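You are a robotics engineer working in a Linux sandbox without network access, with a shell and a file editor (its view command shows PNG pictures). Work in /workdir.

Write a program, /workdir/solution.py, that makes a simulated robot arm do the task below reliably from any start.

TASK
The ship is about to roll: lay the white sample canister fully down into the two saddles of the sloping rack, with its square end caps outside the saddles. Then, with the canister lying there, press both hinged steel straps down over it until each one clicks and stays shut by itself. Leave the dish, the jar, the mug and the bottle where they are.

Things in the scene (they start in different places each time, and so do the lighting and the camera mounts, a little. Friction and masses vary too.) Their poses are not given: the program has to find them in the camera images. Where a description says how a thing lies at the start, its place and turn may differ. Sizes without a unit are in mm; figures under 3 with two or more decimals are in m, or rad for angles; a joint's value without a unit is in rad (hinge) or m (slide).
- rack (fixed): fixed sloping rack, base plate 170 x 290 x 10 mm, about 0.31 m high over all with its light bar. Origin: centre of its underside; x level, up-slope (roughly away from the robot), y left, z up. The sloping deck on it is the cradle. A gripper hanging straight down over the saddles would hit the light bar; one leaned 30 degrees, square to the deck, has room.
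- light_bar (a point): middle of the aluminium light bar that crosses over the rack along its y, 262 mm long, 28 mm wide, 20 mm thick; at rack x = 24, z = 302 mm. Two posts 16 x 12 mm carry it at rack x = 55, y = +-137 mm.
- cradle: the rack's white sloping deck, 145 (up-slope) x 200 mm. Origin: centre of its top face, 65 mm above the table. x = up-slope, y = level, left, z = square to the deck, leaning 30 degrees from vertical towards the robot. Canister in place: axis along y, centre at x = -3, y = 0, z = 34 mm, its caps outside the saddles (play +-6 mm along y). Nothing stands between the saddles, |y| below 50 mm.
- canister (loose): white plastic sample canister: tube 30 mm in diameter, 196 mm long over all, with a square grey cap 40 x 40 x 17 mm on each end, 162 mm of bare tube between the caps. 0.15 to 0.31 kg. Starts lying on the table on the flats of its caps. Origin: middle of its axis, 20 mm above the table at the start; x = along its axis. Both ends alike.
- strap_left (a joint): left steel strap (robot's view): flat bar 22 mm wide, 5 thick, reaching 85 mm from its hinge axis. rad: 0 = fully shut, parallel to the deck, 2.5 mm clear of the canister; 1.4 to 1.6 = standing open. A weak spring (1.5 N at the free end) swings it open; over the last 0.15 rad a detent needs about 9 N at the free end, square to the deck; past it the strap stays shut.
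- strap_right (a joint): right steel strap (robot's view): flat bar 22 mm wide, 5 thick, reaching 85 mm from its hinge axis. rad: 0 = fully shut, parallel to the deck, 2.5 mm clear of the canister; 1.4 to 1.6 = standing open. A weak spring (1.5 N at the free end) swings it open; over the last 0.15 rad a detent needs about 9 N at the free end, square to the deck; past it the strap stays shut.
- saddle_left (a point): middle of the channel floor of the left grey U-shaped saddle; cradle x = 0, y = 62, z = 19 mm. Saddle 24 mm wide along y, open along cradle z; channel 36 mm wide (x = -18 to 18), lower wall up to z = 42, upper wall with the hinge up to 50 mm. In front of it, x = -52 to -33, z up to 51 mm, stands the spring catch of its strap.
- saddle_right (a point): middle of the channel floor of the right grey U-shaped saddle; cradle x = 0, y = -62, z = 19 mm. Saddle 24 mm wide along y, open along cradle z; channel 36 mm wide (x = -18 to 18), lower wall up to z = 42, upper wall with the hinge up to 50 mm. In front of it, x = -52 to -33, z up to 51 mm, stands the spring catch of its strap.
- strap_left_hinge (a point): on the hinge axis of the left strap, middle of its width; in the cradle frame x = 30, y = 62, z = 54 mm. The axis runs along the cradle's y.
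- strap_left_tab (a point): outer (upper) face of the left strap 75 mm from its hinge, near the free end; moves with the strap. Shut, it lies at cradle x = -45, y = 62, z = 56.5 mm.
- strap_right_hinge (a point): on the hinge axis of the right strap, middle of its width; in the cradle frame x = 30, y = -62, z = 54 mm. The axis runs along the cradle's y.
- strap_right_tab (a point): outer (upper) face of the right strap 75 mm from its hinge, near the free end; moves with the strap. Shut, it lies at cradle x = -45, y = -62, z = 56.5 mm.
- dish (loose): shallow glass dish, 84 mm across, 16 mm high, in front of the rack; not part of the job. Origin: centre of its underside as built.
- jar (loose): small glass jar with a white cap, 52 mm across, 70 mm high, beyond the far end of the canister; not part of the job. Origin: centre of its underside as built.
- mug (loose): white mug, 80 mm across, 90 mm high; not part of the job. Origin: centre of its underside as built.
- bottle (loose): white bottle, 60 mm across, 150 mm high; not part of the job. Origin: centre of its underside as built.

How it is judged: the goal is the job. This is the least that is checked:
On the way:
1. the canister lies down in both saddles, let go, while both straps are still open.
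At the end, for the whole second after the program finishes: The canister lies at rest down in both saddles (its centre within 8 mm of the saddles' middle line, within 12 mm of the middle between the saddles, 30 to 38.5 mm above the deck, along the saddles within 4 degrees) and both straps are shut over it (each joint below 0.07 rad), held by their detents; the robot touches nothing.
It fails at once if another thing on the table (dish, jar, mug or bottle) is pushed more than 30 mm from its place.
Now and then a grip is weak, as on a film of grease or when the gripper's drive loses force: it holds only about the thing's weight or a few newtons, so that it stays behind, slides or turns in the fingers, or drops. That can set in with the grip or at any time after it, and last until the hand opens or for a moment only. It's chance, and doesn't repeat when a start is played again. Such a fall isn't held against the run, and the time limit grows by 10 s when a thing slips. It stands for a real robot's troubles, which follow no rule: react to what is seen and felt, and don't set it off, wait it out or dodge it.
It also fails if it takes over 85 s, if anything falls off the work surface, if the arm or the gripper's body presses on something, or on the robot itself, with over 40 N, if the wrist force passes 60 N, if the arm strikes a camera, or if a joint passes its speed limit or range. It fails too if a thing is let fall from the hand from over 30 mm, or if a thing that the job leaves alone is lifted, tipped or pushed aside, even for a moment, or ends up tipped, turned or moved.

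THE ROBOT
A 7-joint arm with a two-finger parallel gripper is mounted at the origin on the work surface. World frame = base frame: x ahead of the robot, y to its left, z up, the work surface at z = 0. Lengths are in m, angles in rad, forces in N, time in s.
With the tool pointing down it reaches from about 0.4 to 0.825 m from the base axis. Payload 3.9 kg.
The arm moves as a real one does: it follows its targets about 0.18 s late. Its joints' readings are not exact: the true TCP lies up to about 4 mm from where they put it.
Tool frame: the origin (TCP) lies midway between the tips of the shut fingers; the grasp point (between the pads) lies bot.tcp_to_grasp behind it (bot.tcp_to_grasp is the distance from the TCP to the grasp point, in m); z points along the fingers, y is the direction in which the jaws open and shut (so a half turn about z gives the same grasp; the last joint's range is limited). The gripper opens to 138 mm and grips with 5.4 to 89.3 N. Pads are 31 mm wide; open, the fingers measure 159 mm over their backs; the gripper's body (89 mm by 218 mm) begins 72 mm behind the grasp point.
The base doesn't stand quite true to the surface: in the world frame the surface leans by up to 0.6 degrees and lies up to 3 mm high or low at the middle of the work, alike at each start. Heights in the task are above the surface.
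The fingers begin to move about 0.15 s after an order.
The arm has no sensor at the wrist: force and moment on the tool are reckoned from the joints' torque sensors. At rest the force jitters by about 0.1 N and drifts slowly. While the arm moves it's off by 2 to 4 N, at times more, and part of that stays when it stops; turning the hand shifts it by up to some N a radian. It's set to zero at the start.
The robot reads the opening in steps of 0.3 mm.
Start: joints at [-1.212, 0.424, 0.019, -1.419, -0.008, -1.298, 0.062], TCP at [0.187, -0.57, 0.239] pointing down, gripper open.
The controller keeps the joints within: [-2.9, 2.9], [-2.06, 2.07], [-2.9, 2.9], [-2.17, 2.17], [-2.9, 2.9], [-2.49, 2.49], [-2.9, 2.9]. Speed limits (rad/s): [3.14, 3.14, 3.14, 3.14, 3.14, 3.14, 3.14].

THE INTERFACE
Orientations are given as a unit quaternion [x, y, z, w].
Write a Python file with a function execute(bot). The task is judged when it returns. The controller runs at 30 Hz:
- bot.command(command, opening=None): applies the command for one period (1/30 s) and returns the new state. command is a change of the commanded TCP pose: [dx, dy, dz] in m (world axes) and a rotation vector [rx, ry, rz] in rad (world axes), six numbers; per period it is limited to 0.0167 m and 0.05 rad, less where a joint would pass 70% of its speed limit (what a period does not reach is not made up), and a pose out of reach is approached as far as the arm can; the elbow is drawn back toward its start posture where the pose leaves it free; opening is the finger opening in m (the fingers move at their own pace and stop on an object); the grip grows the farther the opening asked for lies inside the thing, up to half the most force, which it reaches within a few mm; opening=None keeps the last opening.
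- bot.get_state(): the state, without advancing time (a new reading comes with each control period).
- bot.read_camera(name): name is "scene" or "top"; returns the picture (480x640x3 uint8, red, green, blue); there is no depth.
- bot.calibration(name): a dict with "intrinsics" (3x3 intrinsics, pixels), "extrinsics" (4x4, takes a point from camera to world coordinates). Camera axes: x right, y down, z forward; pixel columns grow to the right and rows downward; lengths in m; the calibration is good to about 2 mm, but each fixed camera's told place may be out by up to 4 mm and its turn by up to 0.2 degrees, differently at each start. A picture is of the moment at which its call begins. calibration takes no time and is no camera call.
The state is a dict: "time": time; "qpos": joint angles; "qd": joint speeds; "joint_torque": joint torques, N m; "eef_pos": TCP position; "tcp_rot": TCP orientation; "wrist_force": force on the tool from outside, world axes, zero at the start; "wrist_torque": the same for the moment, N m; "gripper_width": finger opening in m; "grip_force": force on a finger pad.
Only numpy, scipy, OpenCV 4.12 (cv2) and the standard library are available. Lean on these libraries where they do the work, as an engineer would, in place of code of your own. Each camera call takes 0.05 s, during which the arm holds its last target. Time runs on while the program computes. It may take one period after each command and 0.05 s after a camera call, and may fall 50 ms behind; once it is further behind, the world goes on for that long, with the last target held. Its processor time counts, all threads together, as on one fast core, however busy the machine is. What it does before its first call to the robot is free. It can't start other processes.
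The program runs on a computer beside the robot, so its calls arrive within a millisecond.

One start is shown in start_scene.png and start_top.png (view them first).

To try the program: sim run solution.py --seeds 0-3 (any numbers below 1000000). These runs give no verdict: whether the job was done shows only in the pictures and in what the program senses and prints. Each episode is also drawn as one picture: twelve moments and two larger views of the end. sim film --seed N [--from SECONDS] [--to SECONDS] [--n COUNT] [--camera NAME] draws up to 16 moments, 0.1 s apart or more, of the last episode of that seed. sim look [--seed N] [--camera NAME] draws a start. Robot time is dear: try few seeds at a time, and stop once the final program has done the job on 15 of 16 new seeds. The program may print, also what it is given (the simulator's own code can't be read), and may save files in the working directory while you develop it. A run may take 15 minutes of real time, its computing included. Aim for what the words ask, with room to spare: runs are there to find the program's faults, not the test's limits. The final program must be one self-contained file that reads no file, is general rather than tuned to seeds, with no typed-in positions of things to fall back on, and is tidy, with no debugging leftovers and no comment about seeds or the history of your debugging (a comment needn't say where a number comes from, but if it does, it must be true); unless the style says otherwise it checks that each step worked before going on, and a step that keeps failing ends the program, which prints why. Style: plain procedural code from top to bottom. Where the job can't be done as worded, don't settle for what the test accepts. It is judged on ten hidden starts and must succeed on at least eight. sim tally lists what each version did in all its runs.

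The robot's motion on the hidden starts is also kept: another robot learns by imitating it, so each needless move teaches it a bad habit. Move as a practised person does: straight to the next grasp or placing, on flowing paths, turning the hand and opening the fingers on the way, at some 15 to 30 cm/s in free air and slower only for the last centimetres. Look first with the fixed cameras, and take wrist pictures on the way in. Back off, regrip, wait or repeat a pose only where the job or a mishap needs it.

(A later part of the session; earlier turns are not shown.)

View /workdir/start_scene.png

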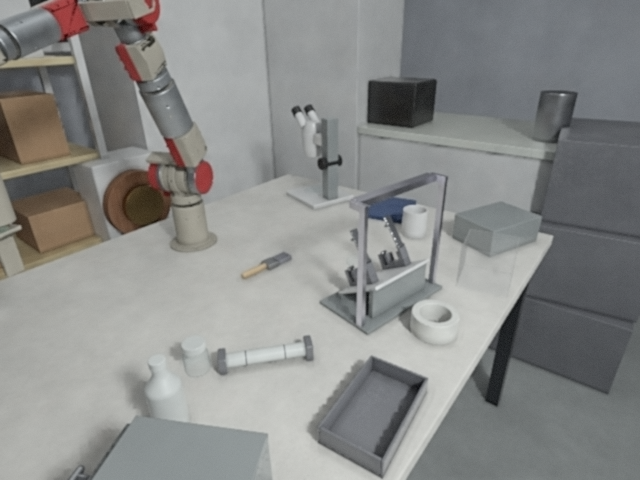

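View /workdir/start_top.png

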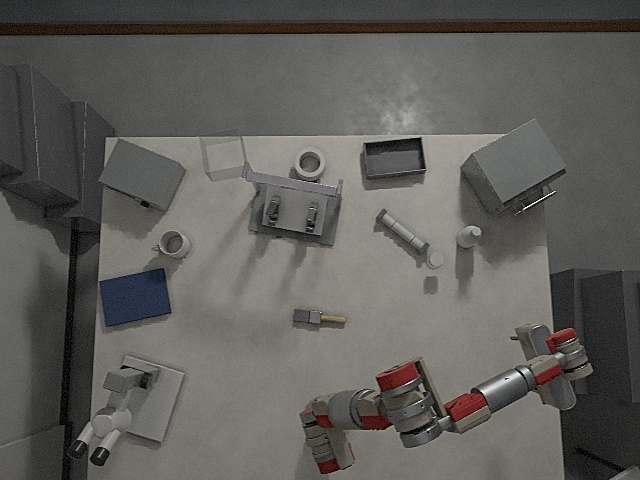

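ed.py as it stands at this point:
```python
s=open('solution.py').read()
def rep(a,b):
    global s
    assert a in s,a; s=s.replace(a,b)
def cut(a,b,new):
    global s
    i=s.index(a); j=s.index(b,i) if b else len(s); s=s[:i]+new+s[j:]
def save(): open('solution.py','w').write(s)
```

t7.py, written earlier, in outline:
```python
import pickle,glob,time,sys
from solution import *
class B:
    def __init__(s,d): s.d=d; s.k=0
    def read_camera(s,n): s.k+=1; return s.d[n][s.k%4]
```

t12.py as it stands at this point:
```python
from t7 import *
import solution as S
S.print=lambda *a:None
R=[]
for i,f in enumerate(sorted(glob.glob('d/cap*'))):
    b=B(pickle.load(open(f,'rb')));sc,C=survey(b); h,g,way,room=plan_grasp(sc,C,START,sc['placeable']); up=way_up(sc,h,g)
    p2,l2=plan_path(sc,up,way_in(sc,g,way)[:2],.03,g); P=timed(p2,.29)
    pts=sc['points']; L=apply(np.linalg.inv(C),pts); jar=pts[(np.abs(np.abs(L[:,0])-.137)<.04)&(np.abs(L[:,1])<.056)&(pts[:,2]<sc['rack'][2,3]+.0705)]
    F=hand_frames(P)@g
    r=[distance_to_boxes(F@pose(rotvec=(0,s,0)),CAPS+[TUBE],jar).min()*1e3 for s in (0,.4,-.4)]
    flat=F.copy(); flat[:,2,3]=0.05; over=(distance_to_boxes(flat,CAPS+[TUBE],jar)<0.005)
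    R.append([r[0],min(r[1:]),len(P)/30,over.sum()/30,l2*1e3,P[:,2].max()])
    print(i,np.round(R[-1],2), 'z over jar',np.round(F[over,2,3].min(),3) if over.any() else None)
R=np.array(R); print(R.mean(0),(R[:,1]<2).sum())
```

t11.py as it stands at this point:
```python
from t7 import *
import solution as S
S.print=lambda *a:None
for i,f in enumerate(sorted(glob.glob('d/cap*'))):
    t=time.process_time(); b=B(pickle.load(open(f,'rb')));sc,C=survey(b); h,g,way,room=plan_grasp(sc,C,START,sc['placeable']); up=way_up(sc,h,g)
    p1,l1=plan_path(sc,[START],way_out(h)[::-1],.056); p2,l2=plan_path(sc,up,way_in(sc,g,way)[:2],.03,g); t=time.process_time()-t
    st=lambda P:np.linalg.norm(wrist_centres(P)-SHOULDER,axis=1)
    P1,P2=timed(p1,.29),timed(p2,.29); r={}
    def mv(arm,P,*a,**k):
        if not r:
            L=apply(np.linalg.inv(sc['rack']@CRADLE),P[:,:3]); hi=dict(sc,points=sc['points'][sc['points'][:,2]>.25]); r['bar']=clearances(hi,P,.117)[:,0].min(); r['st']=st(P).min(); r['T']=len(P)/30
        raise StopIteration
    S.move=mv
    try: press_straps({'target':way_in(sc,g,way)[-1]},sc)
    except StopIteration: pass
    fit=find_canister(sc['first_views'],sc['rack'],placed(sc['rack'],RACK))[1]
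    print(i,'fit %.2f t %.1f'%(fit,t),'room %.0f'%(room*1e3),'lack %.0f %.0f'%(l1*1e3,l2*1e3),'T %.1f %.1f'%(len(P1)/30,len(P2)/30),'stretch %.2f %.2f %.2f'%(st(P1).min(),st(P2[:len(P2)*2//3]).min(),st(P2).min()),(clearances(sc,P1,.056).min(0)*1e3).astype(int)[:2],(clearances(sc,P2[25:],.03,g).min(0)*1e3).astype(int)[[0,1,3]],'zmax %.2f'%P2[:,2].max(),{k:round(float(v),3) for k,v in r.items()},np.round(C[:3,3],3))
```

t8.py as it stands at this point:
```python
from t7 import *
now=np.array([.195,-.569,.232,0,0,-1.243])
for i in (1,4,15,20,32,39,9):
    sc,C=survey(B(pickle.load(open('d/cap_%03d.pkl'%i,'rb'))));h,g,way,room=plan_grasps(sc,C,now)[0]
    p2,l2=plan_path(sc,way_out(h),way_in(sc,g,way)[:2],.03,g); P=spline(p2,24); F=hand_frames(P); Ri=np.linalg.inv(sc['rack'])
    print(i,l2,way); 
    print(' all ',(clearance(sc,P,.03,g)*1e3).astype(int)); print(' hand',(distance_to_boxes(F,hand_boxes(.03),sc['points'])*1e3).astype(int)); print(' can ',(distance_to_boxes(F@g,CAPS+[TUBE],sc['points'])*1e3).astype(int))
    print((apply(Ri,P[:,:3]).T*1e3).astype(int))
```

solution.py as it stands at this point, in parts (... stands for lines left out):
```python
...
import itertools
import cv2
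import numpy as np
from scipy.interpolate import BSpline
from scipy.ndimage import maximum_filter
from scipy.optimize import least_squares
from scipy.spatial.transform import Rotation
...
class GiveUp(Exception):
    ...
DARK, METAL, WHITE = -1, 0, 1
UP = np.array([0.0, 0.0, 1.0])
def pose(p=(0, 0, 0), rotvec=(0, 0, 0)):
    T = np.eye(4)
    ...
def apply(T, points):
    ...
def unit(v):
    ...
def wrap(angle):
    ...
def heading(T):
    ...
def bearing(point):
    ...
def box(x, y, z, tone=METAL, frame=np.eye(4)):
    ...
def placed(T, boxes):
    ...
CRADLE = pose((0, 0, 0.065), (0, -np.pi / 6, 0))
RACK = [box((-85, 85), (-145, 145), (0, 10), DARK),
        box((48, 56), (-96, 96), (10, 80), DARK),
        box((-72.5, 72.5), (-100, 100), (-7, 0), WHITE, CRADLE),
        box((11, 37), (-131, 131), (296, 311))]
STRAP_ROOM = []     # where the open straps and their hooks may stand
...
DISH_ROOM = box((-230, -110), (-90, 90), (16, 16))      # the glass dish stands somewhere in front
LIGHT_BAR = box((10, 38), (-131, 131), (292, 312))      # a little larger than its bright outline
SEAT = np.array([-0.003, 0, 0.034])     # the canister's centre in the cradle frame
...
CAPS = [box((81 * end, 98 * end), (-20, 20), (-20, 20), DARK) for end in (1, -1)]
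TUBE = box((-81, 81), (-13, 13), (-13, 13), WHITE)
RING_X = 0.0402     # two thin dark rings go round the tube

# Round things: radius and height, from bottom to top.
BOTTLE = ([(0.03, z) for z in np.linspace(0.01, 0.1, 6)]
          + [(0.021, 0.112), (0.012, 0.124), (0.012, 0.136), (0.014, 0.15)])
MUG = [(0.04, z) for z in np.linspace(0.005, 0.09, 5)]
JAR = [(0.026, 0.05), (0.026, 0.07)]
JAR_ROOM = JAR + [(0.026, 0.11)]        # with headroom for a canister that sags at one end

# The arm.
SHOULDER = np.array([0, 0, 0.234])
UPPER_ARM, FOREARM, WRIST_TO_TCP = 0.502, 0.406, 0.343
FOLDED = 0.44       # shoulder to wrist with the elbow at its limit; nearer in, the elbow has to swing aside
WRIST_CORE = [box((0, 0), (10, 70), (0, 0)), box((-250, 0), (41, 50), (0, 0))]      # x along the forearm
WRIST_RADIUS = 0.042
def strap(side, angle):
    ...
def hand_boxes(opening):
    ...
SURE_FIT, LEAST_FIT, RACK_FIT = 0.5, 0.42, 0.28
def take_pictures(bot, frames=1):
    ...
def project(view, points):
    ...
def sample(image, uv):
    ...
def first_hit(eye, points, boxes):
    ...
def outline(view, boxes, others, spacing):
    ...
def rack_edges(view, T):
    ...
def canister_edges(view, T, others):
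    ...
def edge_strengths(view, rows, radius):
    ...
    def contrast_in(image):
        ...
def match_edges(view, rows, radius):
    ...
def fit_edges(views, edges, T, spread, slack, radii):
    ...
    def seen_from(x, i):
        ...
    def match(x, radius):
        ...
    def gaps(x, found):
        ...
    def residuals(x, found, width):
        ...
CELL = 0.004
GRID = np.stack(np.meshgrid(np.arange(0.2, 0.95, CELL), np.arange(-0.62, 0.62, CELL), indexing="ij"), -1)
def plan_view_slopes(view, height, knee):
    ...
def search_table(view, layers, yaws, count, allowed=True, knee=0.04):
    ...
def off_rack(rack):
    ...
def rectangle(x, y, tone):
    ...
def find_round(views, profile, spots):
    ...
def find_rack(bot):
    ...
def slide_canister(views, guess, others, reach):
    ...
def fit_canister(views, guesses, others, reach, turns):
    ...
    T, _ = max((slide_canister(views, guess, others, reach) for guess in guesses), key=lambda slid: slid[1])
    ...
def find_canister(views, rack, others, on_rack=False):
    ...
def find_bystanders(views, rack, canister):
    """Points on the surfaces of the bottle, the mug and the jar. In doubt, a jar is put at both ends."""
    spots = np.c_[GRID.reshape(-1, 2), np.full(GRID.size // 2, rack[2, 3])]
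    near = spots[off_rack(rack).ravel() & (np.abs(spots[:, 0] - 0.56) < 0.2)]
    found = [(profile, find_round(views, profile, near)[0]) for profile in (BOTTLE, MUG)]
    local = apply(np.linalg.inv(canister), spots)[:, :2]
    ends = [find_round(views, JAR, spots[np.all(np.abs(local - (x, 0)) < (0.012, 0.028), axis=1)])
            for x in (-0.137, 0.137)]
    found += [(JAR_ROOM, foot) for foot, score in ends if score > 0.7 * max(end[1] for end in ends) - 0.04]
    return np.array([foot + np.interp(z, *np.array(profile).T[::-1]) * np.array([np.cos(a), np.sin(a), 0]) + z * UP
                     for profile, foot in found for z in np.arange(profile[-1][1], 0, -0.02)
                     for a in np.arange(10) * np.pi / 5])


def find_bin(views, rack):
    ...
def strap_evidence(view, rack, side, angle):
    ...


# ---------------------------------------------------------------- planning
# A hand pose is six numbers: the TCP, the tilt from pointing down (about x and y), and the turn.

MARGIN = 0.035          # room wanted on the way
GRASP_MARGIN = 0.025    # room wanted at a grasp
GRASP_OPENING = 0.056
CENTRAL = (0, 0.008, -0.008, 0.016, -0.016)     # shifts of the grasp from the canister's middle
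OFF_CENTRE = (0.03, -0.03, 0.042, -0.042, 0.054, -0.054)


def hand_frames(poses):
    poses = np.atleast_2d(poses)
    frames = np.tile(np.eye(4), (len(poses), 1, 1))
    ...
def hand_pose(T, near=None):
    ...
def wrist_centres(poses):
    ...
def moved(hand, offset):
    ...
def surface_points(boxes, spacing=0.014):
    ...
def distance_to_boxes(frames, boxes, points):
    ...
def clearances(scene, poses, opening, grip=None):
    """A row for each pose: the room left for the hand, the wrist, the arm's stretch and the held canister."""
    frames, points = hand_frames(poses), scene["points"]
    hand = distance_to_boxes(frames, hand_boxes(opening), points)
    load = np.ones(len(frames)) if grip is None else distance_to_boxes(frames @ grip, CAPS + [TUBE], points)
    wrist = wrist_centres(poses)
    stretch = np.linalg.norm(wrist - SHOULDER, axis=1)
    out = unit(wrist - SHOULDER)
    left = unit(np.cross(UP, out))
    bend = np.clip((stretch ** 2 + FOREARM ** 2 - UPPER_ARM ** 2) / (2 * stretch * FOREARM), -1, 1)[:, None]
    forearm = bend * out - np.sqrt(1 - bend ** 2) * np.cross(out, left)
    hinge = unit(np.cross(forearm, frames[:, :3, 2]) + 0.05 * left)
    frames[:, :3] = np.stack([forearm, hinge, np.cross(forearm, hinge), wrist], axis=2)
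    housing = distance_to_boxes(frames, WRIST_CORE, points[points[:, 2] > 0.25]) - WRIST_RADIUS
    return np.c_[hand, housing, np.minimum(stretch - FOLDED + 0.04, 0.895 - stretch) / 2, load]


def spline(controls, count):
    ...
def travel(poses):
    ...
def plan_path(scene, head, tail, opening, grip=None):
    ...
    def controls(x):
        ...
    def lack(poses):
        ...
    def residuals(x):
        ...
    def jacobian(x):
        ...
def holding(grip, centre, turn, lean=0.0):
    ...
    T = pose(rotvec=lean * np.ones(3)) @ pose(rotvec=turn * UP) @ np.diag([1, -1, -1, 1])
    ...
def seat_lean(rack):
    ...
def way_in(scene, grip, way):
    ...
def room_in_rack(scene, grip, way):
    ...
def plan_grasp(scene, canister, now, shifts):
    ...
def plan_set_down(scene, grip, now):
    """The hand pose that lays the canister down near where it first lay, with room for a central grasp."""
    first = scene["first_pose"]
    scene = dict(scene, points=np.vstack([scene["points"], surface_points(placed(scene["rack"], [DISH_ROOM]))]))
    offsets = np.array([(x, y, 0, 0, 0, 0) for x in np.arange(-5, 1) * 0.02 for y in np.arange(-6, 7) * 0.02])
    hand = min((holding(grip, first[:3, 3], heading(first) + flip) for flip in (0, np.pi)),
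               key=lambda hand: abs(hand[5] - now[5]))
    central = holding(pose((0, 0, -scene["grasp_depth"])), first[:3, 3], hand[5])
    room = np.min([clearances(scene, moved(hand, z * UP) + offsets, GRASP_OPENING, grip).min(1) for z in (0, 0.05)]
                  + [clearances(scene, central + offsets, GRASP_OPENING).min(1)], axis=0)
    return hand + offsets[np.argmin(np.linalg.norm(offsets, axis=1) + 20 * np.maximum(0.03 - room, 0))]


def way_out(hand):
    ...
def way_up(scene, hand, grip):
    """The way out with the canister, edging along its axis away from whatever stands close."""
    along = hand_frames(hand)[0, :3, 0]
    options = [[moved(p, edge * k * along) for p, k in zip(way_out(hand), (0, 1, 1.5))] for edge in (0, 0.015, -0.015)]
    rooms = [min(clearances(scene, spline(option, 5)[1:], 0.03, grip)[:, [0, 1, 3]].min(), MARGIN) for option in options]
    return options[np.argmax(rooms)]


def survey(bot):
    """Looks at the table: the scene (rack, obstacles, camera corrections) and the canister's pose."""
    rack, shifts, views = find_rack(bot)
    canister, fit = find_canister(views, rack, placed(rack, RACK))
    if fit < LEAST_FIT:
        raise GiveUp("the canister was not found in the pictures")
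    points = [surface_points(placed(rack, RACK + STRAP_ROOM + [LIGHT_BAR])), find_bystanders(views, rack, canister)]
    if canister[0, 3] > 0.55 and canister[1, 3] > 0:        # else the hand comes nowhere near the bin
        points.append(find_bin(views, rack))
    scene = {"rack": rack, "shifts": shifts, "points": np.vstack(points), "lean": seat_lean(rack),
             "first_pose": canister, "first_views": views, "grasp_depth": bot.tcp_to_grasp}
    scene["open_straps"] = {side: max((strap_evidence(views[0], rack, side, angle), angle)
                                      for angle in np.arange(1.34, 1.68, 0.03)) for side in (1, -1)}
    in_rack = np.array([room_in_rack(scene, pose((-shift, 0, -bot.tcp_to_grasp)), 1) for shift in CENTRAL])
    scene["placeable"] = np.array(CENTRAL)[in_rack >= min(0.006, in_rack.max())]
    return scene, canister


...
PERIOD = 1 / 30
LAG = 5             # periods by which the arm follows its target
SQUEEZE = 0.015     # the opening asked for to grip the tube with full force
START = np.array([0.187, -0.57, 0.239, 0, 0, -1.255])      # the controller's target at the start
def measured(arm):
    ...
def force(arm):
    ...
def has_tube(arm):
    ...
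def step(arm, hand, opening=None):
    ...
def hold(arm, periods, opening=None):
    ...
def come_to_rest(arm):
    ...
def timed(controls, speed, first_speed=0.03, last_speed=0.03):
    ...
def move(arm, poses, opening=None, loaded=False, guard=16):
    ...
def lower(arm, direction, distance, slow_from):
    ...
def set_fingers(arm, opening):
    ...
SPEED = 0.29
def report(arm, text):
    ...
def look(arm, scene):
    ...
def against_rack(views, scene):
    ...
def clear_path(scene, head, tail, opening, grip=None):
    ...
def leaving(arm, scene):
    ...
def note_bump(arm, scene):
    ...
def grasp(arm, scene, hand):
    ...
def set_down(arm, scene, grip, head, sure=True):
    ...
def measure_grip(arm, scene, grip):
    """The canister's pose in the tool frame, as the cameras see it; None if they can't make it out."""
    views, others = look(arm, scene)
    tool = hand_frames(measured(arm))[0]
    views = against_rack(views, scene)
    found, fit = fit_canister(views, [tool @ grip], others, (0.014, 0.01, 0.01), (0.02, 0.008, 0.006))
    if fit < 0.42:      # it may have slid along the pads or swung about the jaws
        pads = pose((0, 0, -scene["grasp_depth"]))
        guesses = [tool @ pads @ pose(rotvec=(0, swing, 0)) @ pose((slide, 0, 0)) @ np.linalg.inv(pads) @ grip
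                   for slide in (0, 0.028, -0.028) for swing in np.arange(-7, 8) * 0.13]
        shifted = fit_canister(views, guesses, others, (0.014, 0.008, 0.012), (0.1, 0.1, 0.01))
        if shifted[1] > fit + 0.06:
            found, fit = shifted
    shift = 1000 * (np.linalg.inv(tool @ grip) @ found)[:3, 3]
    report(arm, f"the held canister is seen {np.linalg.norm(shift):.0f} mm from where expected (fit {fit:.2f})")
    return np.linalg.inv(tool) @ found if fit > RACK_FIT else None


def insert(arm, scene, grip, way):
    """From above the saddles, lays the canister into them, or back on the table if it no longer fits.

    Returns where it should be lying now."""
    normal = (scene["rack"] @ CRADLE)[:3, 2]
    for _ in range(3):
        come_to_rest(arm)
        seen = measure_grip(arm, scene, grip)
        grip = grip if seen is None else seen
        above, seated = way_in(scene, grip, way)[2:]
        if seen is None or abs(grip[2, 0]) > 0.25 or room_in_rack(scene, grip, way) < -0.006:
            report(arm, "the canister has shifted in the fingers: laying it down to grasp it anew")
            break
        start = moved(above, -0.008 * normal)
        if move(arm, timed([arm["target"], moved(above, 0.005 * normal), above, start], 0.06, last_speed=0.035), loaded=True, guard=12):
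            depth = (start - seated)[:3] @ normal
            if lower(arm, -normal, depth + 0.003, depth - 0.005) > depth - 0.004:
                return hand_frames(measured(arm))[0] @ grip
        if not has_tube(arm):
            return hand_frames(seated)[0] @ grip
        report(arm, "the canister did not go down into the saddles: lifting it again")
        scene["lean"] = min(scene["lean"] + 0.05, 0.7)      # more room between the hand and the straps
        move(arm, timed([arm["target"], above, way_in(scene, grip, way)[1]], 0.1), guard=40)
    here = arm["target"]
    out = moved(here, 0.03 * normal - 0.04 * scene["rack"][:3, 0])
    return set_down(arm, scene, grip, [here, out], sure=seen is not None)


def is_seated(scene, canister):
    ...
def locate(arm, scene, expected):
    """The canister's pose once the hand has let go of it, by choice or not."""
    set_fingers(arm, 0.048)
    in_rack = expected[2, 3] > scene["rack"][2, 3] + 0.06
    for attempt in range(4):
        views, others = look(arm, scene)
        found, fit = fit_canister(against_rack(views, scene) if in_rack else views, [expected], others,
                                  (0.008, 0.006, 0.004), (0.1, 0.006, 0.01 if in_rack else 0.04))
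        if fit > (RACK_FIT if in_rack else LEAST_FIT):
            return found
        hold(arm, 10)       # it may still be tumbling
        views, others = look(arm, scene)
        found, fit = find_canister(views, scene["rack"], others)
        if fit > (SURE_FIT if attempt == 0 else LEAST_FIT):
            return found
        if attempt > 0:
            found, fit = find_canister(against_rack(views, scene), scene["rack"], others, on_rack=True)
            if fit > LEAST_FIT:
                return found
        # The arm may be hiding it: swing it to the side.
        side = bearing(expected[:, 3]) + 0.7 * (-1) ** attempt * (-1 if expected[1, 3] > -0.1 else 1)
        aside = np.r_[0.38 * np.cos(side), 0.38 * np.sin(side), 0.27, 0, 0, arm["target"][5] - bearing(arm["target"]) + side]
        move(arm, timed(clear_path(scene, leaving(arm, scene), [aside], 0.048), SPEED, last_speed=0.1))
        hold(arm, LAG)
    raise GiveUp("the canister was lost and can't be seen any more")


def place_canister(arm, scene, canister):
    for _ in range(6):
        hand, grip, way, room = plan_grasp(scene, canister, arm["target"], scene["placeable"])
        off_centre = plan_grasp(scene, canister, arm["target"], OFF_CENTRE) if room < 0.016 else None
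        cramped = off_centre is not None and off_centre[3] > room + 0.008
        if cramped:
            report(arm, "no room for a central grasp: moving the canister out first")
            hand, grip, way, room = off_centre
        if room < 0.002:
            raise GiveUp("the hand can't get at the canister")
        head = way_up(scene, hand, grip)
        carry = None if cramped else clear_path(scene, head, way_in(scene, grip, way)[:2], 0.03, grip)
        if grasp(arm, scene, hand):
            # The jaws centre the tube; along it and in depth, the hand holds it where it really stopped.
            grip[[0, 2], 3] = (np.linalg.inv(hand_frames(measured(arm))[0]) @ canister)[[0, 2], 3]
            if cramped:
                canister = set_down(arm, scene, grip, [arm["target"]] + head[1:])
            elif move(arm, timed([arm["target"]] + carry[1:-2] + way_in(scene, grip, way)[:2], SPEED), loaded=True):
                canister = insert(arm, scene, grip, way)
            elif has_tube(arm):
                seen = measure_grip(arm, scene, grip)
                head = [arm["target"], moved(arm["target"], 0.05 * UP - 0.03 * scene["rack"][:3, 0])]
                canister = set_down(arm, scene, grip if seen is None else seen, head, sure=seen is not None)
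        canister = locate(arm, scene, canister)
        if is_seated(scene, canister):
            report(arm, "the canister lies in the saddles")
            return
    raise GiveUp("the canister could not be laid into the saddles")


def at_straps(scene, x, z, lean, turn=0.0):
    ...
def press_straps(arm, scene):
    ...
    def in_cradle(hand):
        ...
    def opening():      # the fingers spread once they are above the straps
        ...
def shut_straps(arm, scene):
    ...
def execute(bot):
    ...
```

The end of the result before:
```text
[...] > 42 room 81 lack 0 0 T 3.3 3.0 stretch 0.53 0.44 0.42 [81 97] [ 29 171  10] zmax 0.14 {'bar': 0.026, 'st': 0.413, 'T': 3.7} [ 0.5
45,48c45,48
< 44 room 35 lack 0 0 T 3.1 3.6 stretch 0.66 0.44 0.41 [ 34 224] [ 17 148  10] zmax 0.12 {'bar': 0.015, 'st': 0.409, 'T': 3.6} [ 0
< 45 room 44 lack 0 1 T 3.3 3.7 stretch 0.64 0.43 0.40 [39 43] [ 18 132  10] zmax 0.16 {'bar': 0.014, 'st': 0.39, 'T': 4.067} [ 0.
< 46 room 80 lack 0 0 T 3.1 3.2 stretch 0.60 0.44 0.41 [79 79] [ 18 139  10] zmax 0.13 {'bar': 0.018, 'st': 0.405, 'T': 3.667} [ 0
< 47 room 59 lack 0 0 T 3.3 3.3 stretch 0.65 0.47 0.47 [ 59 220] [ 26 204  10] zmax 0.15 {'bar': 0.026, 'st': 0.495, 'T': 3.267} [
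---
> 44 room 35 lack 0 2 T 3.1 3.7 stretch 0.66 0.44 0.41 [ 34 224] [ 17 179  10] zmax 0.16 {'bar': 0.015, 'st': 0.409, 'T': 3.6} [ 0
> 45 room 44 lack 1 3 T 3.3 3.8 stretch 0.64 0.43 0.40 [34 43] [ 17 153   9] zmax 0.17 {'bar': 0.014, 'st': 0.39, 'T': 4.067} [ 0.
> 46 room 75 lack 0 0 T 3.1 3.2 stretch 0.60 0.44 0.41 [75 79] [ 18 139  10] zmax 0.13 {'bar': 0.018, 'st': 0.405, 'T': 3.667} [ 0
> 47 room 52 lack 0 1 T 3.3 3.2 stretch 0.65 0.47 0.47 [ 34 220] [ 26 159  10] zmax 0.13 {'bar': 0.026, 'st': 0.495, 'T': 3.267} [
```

```bash
cd /workdir && export OMP_NUM_THREADS=1 && python3 - <<'E'
from ed import *
rep('''    shift = 1000 * (np.linalg.inv(tool @ grip) @ found)[:3, 3]
    report(arm, f"the held canister is seen {np.linalg.norm(shift):.0f} mm from where expected (fit {fit:.2f})")
''','''    change = np.linalg.inv(tool @ grip) @ found
    shift, swing = 1000 * np.linalg.norm(change[:3, 3]), np.degrees(np.arccos(min(change[0, 0], 1)))
    report(arm, f"the held canister is seen {shift:.0f} mm and {swing:.0f} degrees off (fit {fit:.2f})")
''')
rep('''        if move(arm, timed([arm["target"], moved(above, 0.005 * normal), above, start], 0.06, last_speed=0.035), loaded=True, guard=12):
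''','''        over = timed([arm["target"], moved(above, 0.005 * normal), above, start], 0.06, last_speed=0.035)
        if move(arm, over, loaded=True, guard=12):
''')
rep('''        aside = np.r_[0.38 * np.cos(side), 0.38 * np.sin(side), 0.27, 0, 0, arm["target"][5] - bearing(arm["target"]) + side]
''','''        turn = arm["target"][5] - bearing(arm["target"]) + side
        aside = np.r_[0.38 * np.cos(side), 0.38 * np.sin(side), 0.27, 0, 0, turn]
''')
rep('''    rooms = [min(clearances(scene, spline(option, 5)[1:], 0.03, grip)[:, [0, 1, 3]].min(), MARGIN) for option in options]
    return options[np.argmax(rooms)]''','''    rooms = [clearances(scene, spline(option, 5)[1:], 0.03, grip)[:, [0, 1, 3]].min() for option in options]
    return options[np.argmax(np.minimum(rooms, MARGIN))]''')
rep('''def place_canister(arm, scene, canister):
''','''def place_canister(arm, scene, canister):
    """Grasps, carries and lays down the canister, starting over from wherever it ends up until it is seated."""
''')
save()
E
awk 'length>120{print FILENAME": "FNR}' solution.py; python3 -m pyflakes solution.py 2>&1 | head
python3 - <<'E'
import re
s=open('/workdir/solution.py').read()
for n in set(re.findall(r'(?m)^def (\w+)',s)+re.findall(r'(?m)^([A-Z_]+) =',s)):
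    if len(re.findall(r'\b%s\b'%n,s))<2: print('unused',n)
E
cat > t13.py <<'E'
from t7 import *
for i in (2,3,22,23,26,27,44):
    b=B(pickle.load(open('d/cap_%03d.pkl'%i,'rb')));sc,C=survey(b); h,g,way,room=plan_grasp(sc,C,START,sc['placeable']); o=plan_grasp(sc,C,START,OFF_CENTRE)
    sd=plan_set_down(sc,o[1],o[0]); tail=[moved(sd,(z+.012)*UP) for z in (.09,.045,0)]
    print(i,room,o[3],o[1][0,3],(hand_frames(sd)[0]@o[1])[:3,3]-C[:3,3],plan_path(sc,way_up(sc,o[0],o[1]),tail,.03,o[1])[1])
E
python3 t13.py
```

```text
unused execute
2 0.027023393660783768 0.03528263792395592 -0.029999999999999916 [0.   0.08 0.  ] 0.00044129049637230133
3 0.002586010843515396 0.018467431887984276 0.029999999999999992 [ 0.  -0.1  0. ] 0.026895240277051924
22 0.005492040887475014 0.02788284420967102 -0.04200000000000004 [-0.04  0.08  0.  ] 0.000196455349734094
23 0.023278589725494382 0.02293352782726288 0.030000000000000027 [-0.04 -0.02  0.  ] 0.0
26 0.07776477187871933 0.0515751913189888 -0.030000000000000027 [-0.02  0.02  0.  ] 0.0
27 0.02193395048379898 0.02841608226299286 0.030000000000000138 [0.   0.08 0.  ] 1.5117979013920535e-05
44 0.034916069358587265 0.028299128636717796 0.029999999999999916 [-0.04 -0.02  0.  ] 5.9288115763667104e-05
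```

```bash
cd /workdir && export OMP_NUM_THREADS=1 && cat > t14.py <<'E'
from t7 import *
import solution as S
for room in (S.JAR,S.JAR_ROOM):
    S.JAR_ROOM=room
    b=B(pickle.load(open('d/cap_003.pkl','rb')));sc,C=survey(b); o=plan_grasp(sc,C,START,OFF_CENTRE)
    sd=plan_set_down(sc,o[1],o[0]); tail=[moved(sd,(z+.012)*UP) for z in (.09,.045,0)]
    p,l=plan_path(sc,way_up(sc,o[0],o[1]),tail,.03,o[1]); print(l,C[:3,3],heading(C),sc['rack'][:3,3],sc['points'][-1]);print(np.array(p)); print(np.c_[spline(p,24),clearances(sc,spline(p,24),.03,o[1])])
E
python3 t14.py
```

```text
0.0008155203908681869 [0.672 0.029 0.017] 1.614474291990362 [ 0.546 -0.137 -0.003] [0.93  0.373 0.119]
[[ 0.67   0.071  0.006 -0.    -0.    -1.527]
 [ 0.67   0.071  0.056 -0.    -0.    -1.527]
 [ 0.67   0.071  0.106 -0.    -0.    -1.527]
 [ 0.643  0.138  0.15   0.001  0.002 -1.386]
 [ 0.614  0.189  0.173  0.002  0.003 -1.347]
 [ 0.587  0.184  0.166  0.001  0.002 -1.432]
 [ 0.57   0.171  0.108 -0.    -0.    -1.527]
 [ 0.57   0.171  0.063 -0.    -0.    -1.527]
 [ 0.57   0.171  0.018 -0.    -0.    -1.527]]
[[ 0.67   0.071  0.006 -0.    -0.    -1.527  0.029  0.065  0.106  0.012]
 [ 0.67   0.071  0.04  -0.    -0.    -1.527  0.032  0.082  0.102  0.012]
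 [ 0.67   0.073  0.067 -0.     0.    -1.524  0.034  0.1    0.099  0.011]
 [ 0.668  0.077  0.087 -0.     0.    -1.516  0.037  0.117  0.097  0.013]
 [ 0.665  0.084  0.103 -0.     0.    -1.5    0.043  0.132  0.096  0.027]
 [ 0.66   0.095  0.117  0.     0.001 -1.477  0.051  0.147  0.095  0.041]
 [ 0.654  0.11   0.13   0.001  0.001 -1.449  0.063  0.163  0.095  0.047]
 [ 0.647  0.125  0.14   0.001  0.002 -1.42   0.073  0.178  0.095  0.043]
 [ 0.64   0.141  0.149  0.001  0.002 -1.396  0.082  0.193  0.095  0.04 ]
 [ 0.633  0.155  0.157  0.002  0.002 -1.378  0.089  0.207  0.096  0.037]
 [ 0.625  0.167  0.162  0.002  0.002 -1.368  0.095  0.218  0.096  0.035]
 [ 0.618  0.176  0.166  0.002  0.002 -1.366  0.099  0.226  0.098  0.036]
 [ 0.61   0.182  0.168  0.002  0.002 -1.372  0.101  0.232  0.1    0.036]
 [ 0.603  0.185  0.168  0.002  0.002 -1.385  0.101  0.233  0.103  0.035]
 [ 0.597  0.185  0.166  0.001  0.002 -1.404  0.099  0.231  0.106  0.035]
 [ 0.59   0.183  0.16   0.001  0.002 -1.426  0.093  0.226  0.11   0.034]
 [ 0.585  0.181  0.151  0.001  0.001 -1.449  0.085  0.219  0.115  0.032]
 [ 0.58   0.178  0.139  0.     0.001 -1.472  0.075  0.208  0.12   0.03 ]
 [ 0.576  0.176  0.125  0.     0.001 -1.493  0.063  0.197  0.123  0.028]
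 [ 0.573  0.174  0.109  0.     0.    -1.509  0.051  0.185  0.119  0.026]
 [ 0.572  0.172  0.092  0.     0.    -1.52   0.04   0.174  0.115  0.025]
 [ 0.571  0.171  0.073  0.     0.    -1.525  0.032  0.163  0.111  0.024]
 [ 0.57   0.171  0.049  0.     0.    -1.527  0.032  0.151  0.108  0.024]
 [ 0.57   0.171  0.018 -0.    -0.    -1.527  0.032  0.139  0.104  0.022]]
0.026895240277051924 [0.672 0.029 0.017] 1.614474291990362 [ 0.546 -0.137 -0.003] [0.93  0.373 0.119]
[[ 0.671  0.059  0.006 -0.    -0.    -1.527]
 [ 0.671  0.059  0.056 -0.    -0.    -1.527]
 [ 0.671  0.059  0.106 -0.    -0.    -1.527]
 [ 0.394  0.103  0.168  0.255 -0.047 -1.545]
 [ 0.534  0.187  0.177  0.112 -0.064 -1.358]
 [ 0.696  0.189  0.176 -0.036 -0.166 -1.814]
 [ 0.671 -0.041  0.108 -0.    -0.    -1.527]
 [ 0.671 -0.041  0.063 -0.    -0.    -1.527]
 [ 0.671 -0.041  0.018 -0.    -0.    -1.527]]
[[ 0.671  0.059  0.006 -0.    -0.    -1.527  0.018  0.058  0.106  0.012]
 [ 0.67   0.059  0.04   0.    -0.    -1.527  0.02   0.076  0.103  0.012]
 [ 0.664  0.06   0.067  0.006 -0.001 -1.528  0.02   0.091  0.103  0.011]
 [ 0.649  0.063  0.088  0.02  -0.004 -1.529  0.021  0.101  0.108  0.008]
 [ 0.618  0.068  0.107  0.048 -0.009 -1.53   0.021  0.11   0.121 -0.002]
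 [ 0.573  0.075  0.124  0.09  -0.017 -1.532  0.024  0.123  0.107 -0.002]
 [ 0.523  0.086  0.139  0.135 -0.026 -1.531  0.03   0.14   0.085  0.019]
 [ 0.481  0.099  0.152  0.173 -0.036 -1.522  0.041  0.164  0.068  0.034]
 [ 0.459  0.116  0.162  0.192 -0.044 -1.502  0.059  0.185  0.059  0.052]
 [ 0.462  0.134  0.168  0.187 -0.052 -1.475  0.081  0.197  0.062  0.07 ]
 [ 0.484  0.152  0.172  0.164 -0.06  -1.453  0.103  0.203  0.074  0.07 ]
 [ 0.518  0.167  0.174  0.13  -0.071 -1.452  0.107  0.208  0.09   0.047]
 [ 0.557  0.178  0.175  0.092 -0.087 -1.487  0.082  0.217  0.108  0.042]
 [ 0.596  0.182  0.175  0.056 -0.105 -1.553  0.07   0.225  0.123  0.044]
 [ 0.631  0.177  0.173  0.024 -0.119 -1.625  0.064  0.225  0.11   0.041]
 [ 0.658  0.159  0.168  0.    -0.123 -1.68   0.057  0.214  0.101  0.031]
 [ 0.674  0.127  0.158 -0.013 -0.112 -1.695  0.048  0.192  0.097  0.033]
 [ 0.68   0.085  0.144 -0.015 -0.088 -1.671  0.05   0.163  0.096  0.027]
 [ 0.679  0.041  0.128 -0.012 -0.059 -1.627  0.01   0.136  0.097  0.032]
 [ 0.676  0.003  0.111 -0.007 -0.031 -1.581 -0.023  0.117  0.097  0.044]
 [ 0.673 -0.023  0.093 -0.003 -0.013 -1.55  -0.007  0.102  0.098  0.043]
 [ 0.671 -0.035  0.073 -0.001 -0.004 -1.534  0.008  0.087  0.1    0.042]
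 [ 0.671 -0.04   0.049 -0.    -0.    -1.528  0.013  0.067  0.102  0.04 ]
 [ 0.671 -0.041  0.018 -0.    -0.    -1.527  0.007  0.043  0.106  0.023]]
```

```bash
cd /workdir && export OMP_NUM_THREADS=1 && python3 - <<'E'
from ed import *
rep('''JAR_ROOM = JAR + [(0.026, 0.11)]        # with headroom for a canister that sags at one end
''','')
rep('found += [(JAR_ROOM, foot) for','found += [(JAR, foot) for')
rep('''GRASP_OPENING = 0.056
''','''SAG = 0.04              # more room over the round things, should one end of the held canister sink
GRASP_OPENING = 0.056
''')
rep('''    load = np.ones(len(frames)) if grip is None else distance_to_boxes(frames @ grip, CAPS + [TUBE], points)
''','''    load = np.ones(len(frames))
    if grip is not None:
        load = distance_to_boxes(frames @ grip, CAPS + [TUBE], np.vstack([points, scene["headroom"]]))
''')
rep('''    points = [surface_points(placed(rack, RACK + STRAP_ROOM + [LIGHT_BAR])), find_bystanders(views, rack, canister)]
''','''    bystanders = find_bystanders(views, rack, canister)
    points = [surface_points(placed(rack, RACK + STRAP_ROOM + [LIGHT_BAR])), bystanders]
''')
rep('''"points": np.vstack(points), "lean": seat_lean(rack),
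             "first_pose": canister,''','''"points": np.vstack(points), "headroom": bystanders + SAG * UP,
             "lean": seat_lean(rack), "first_pose": canister,''')
rep('''for x in np.arange(-5, 1) * 0.02 for y in np.arange(-6, 7) * 0.02])''','''for x in np.arange(-7, 1) * 0.02 for y in np.arange(-6, 7) * 0.02])''')
save()
E
awk 'length>120{print FILENAME": "FNR}' solution.py; python3 t13.py; python3 t12.py | grep -v None;  python3 t11.py > after.txt; cut -c1-105 after.txt
```

```text
2 0.027023393660783768 0.03393368795514107 0.030000000000000027 [0.   0.08 0.  ] 0.0002042989156782679
3 0.002586010843515396 0.029138334095478058 0.041999999999999996 [-0.14  0.12  0.  ] 0.005949627004563808
22 0.005492040887475014 0.02788284420967102 -0.04200000000000004 [-0.06  0.1   0.  ] 0.00022519431148951968
23 0.023278589725494382 0.02293352782726288 0.030000000000000027 [-0.04 -0.02  0.  ] 0.0
26 0.07776477187871933 0.061165615916252136 -0.030000000000000027 [-0.02  0.02  0.  ] 0.0
27 0.02193395048379898 0.027759501710534096 0.041999999999999926 [0.   0.08 0.  ] 0.0077762346267700195
44 0.034916069358587265 0.040893662720918655 0.029999999999999916 [-0.04 -0.02  0.  ] 5.9288115763667104e-05
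2 [12.88 14.77  3.57  0.83  1.26  0.17] z over jar 0.16
3 [11.94 12.29  3.67  0.33  2.45  0.16] z over jar 0.15
8 [14.95 16.59  2.8   0.43  0.84  0.17] z over jar 0.143
10 [15.39 17.14  3.87  0.37  1.92  0.15] z over jar 0.156
18 [19.46 21.14  4.27  1.07  2.77  0.16] z over jar 0.142
22 [ 9.22 11.32  3.4   0.37  1.88  0.15] z over jar 0.155
24 [17.09 18.99  4.17  0.47  2.2   0.22] z over jar 0.186
27 [20.06 21.87  3.5   0.47  1.16  0.17] z over jar 0.163
30 [17.5  19.12  3.6   0.93  0.99  0.15] z over jar 0.151
32 [3.5  3.56 2.53 0.67 0.26 0.16] z over jar 0.018
44 [21.49 22.67  3.7   0.4   1.74  0.16] z over jar 0.153
45 [22.85 22.96  3.8   0.57  2.64  0.17] z over jar 0.17
[14.023 15.63   3.294  0.144  1.255  0.155] 0
0 fit 0.62 t 1.4 room 89 lack 0 3 T 3.3 3.7 stretch 0.59 0.46 0.44 [95 89] [ 28 136  10] zmax 0.15 {'bar'
1 fit 0.74 t 1.7 room 75 lack 0 4 T 4.2 3.5 stretch 0.48 0.47 0.47 [ 37 133] [ 28 172  10] zmax 0.13 {'ba
2 fit 0.62 t 1.4 room 27 lack 0 1 T 3.0 3.6 stretch 0.64 0.48 0.47 [ 27 181] [ 24 213  10] zmax 0.17 {'ba
3 fit 0.64 t 1.8 room 3 lack 3 2 T 4.4 3.7 stretch 0.47 0.44 0.42 [ 1 69] [ 18 158  10] zmax 0.16 {'bar':
4 fit 0.66 t 1.5 room 71 lack 0 1 T 3.3 3.1 stretch 0.65 0.45 0.43 [ 43 135] [ 29 156  10] zmax 0.14 {'ba
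5 fit 0.66 t 1.6 room 65 lack 0 0 T 4.2 3.2 stretch 0.49 0.48 0.48 [ 64 267] [ 28 192  10] zmax 0.13 {'ba
6 fit 0.60 t 1.4 room 67 lack 0 4 T 3.3 3.5 stretch 0.58 0.44 0.41 [73 66] [ 18 117   9] zmax 0.13 {'bar'
7 fit 0.57 t 1.7 room 61 lack 0 0 T 4.0 3.0 stretch 0.53 0.48 0.48 [ 60 215] [ 28 193  10] zmax 0.14 {'ba
8 fit 0.61 t 1.4 room 92 lack 0 1 T 3.8 2.8 stretch 0.56 0.47 0.45 [ 92 159] [ 28 227  10] zmax 0.17 {'ba
9 fit 0.52 t 1.4 room 34 lack 6 2 T 5.0 4.5 stretch 0.47 0.46 0.42 [25 81] [ 18 154   9] zmax 0.17 {'bar'
10 fit 0.63 t 1.3 room 58 lack 0 2 T 3.5 3.9 stretch 0.63 0.47 0.47 [ 58 120] [ 27 165  10] zmax 0.15 {'b
11 fit 0.73 t 1.4 room 56 lack 0 1 T 3.7 3.0 stretch 0.53 0.47 0.47 [ 56 224] [ 29 170  10] zmax 0.15 {'b
12 fit 0.60 t 1.3 room 92 lack 0 1 T 4.1 3.3 stretch 0.48 0.46 0.43 [ 81 233] [ 28 189  10] zmax 0.12 {'b
13 fit 0.68 t 1.3 room 68 lack 2 0 T 4.5 3.2 stretch 0.49 0.43 0.40 [ 32 194] [ 18 195  10] zmax 0.16 {'b
14 fit 0.64 t 1.7 room 56 lack 0 1 T 3.7 2.7 stretch 0.54 0.49 0.49 [ 35 123] [ 28 159  10] zmax 0.16 {'b
15 fit 0.63 t 1.4 room 85 lack 0 2 T 2.8 3.9 stretch 0.63 0.47 0.47 [ 85 215] [ 28 171   9] zmax 0.13 {'b
16 fit 0.73 t 1.4 room 58 lack 0 0 T 4.0 3.0 stretch 0.49 0.47 0.47 [ 57 240] [ 28 190  10] zmax 0.15 {'b
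17 fit 0.66 t 1.4 room 67 lack 0 1 T 3.7 3.9 stretch 0.63 0.42 0.39 [64 86] [ 18 134   9] zmax 0.15 {'bar
18 fit 0.67 t 1.8 room 76 lack 0 3 T 4.6 4.3 stretch 0.50 0.46 0.42 [ 34 190] [ 18 174   9] zmax 0.16 {'b
19 fit 0.66 t 1.7 room 90 lack 0 1 T 4.4 3.6 stretch 0.55 0.47 0.45 [ 50 187] [ 29 193  10] zmax 0.20 {'b
20 fit 0.74 t 1.7 room 73 lack 2 3 T 4.3 3.8 stretch 0.47 0.45 0.42 [ 31 112] [ 29 181  10] zmax 0.13 {'b
21 fit 0.59 t 1.4 room 91 lack 0 2 T 3.7 3.1 stretch 0.56 0.47 0.47 [ 91 123] [ 28 158  10] zmax 0.19 {'b
22 fit 0.68 t 1.6 room 5 lack 3 2 T 4.5 3.4 stretch 0.47 0.47 0.45 [ 1 78] [ 10 183  10] zmax 0.15 {'bar'
23 fit 0.57 t 1.5 room 23 lack 5 1 T 3.4 3.0 stretch 0.47 0.45 0.43 [17 23] [ 28 169  10] zmax 0.22 {'bar
24 fit 0.65 t 1.6 room 59 lack 0 2 T 4.5 4.2 stretch 0.49 0.46 0.42 [ 44 193] [ 27 190   9] zmax 0.22 {'b
25 fit 0.70 t 1.3 room 57 lack 0 1 T 3.5 2.6 stretch 0.53 0.46 0.45 [56 72] [ 28 160  10] zmax 0.16 {'bar
26 fit 0.56 t 1.2 room 78 lack 0 0 T 3.1 2.5 stretch 0.57 0.49 0.47 [ 77 116] [ 28 186  10] zmax 0.12 {'b
27 fit 0.58 t 1.7 room 22 lack 1 1 T 4.3 3.5 stretch 0.47 0.44 0.42 [ 18 172] [ 19 193  10] zmax 0.17 {'b
28 fit 0.61 t 1.4 room 61 lack 0 1 T 4.1 3.2 stretch 0.61 0.46 0.45 [ 61 130] [ 28 140   9] zmax 0.19 {'b
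29 fit 0.66 t 1.3 room 61 lack 0 2 T 3.7 3.2 stretch 0.62 0.44 0.42 [ 60 154] [ 28 143   9] zmax 0.14 {'b
30 fit 0.66 t 1.4 room 60 lack 0 1 T 3.3 3.6 stretch 0.59 0.46 0.45 [60 80] [ 28 157   9] zmax 0.15 {'bar
31 fit 0.64 t 1.5 room 87 lack 0 1 T 4.0 3.1 stretch 0.57 0.47 0.47 [ 32 191] [ 28 189  10] zmax 0.13 {'b
32 fit 0.64 t 1.6 room 47 lack 0 0 T 3.8 2.5 stretch 0.54 0.48 0.46 [ 34 148] [ 29 192  10] zmax 0.16 {'b
33 fit 0.66 t 1.6 room 53 lack 1 0 T 4.2 2.9 stretch 0.47 0.45 0.43 [ 33 152] [ 29 180  10] zmax 0.17 {'b
34 fit 0.72 t 1.5 room 96 lack 0 0 T 3.4 3.1 stretch 0.64 0.49 0.47 [ 52 143] [ 29 175  10] zmax 0.16 {'b
35 fit 0.60 t 1.5 room 52 lack 0 1 T 3.7 3.0 stretch 0.51 0.47 0.47 [ 51 193] [ 26 189  10] zmax 0.17 {'b
36 fit 0.57 t 1.4 room 72 lack 0 1 T 3.7 3.4 stretch 0.63 0.45 0.42 [ 65 141] [ 18 149   9] zmax 0.17 {'b
37 fit 0.68 t 1.8 room 93 lack 0 1 T 3.8 3.1 stretch 0.47 0.47 0.45 [ 35 181] [ 29 191  10] zmax 0.16 {'b
38 fit 0.60 t 1.4 room 25 lack 0 1 T 3.6 3.2 stretch 0.62 0.44 0.42 [24 62] [ 19 139  10] zmax 0.16 {'bar
39 fit 0.65 t 1.4 room 64 lack 1 0 T 4.1 3.1 stretch 0.47 0.43 0.41 [ 33 172] [ 18 183  10] zmax 0.13 {'b
40 fit 0.72 t 1.7 room 67 lack 1 0 T 4.2 2.7 stretch 0.48 0.47 0.44 [ 32 142] [ 29 195   9] zmax 0.17 {'b
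41 fit 0.56 t 1.4 room 58 lack 0 1 T 3.9 2.9 stretch 0.61 0.47 0.46 [ 57 230] [ 28 173  10] zmax 0.13 {'b
42 fit 0.56 t 1.4 room 89 lack 0 0 T 3.3 3.0 stretch 0.53 0.44 0.42 [89 97] [ 29 171  10] zmax 0.14 {'bar
43 fit 0.51 t 1.4 room 50 lack 0 0 T 3.1 2.9 stretch 0.64 0.44 0.42 [59 49] [ 19 130  10] zmax 0.13 {'bar
44 fit 0.66 t 1.5 room 35 lack 0 2 T 3.1 3.7 stretch 0.66 0.44 0.41 [ 34 224] [ 17 179  10] zmax 0.16 {'b
45 fit 0.72 t 1.5 room 44 lack 0 3 T 3.3 3.8 stretch 0.64 0.43 0.40 [39 43] [ 17 153   9] zmax 0.17 {'bar
46 fit 0.67 t 1.6 room 80 lack 0 0 T 3.1 3.2 stretch 0.60 0.44 0.41 [79 79] [ 18 139  10] zmax 0.13 {'bar
47 fit 0.61 t 1.5 room 59 lack 0 2 T 3.3 3.3 stretch 0.65 0.47 0.47 [ 59 220] [ 29 170  10] zmax 0.14 {'b
```

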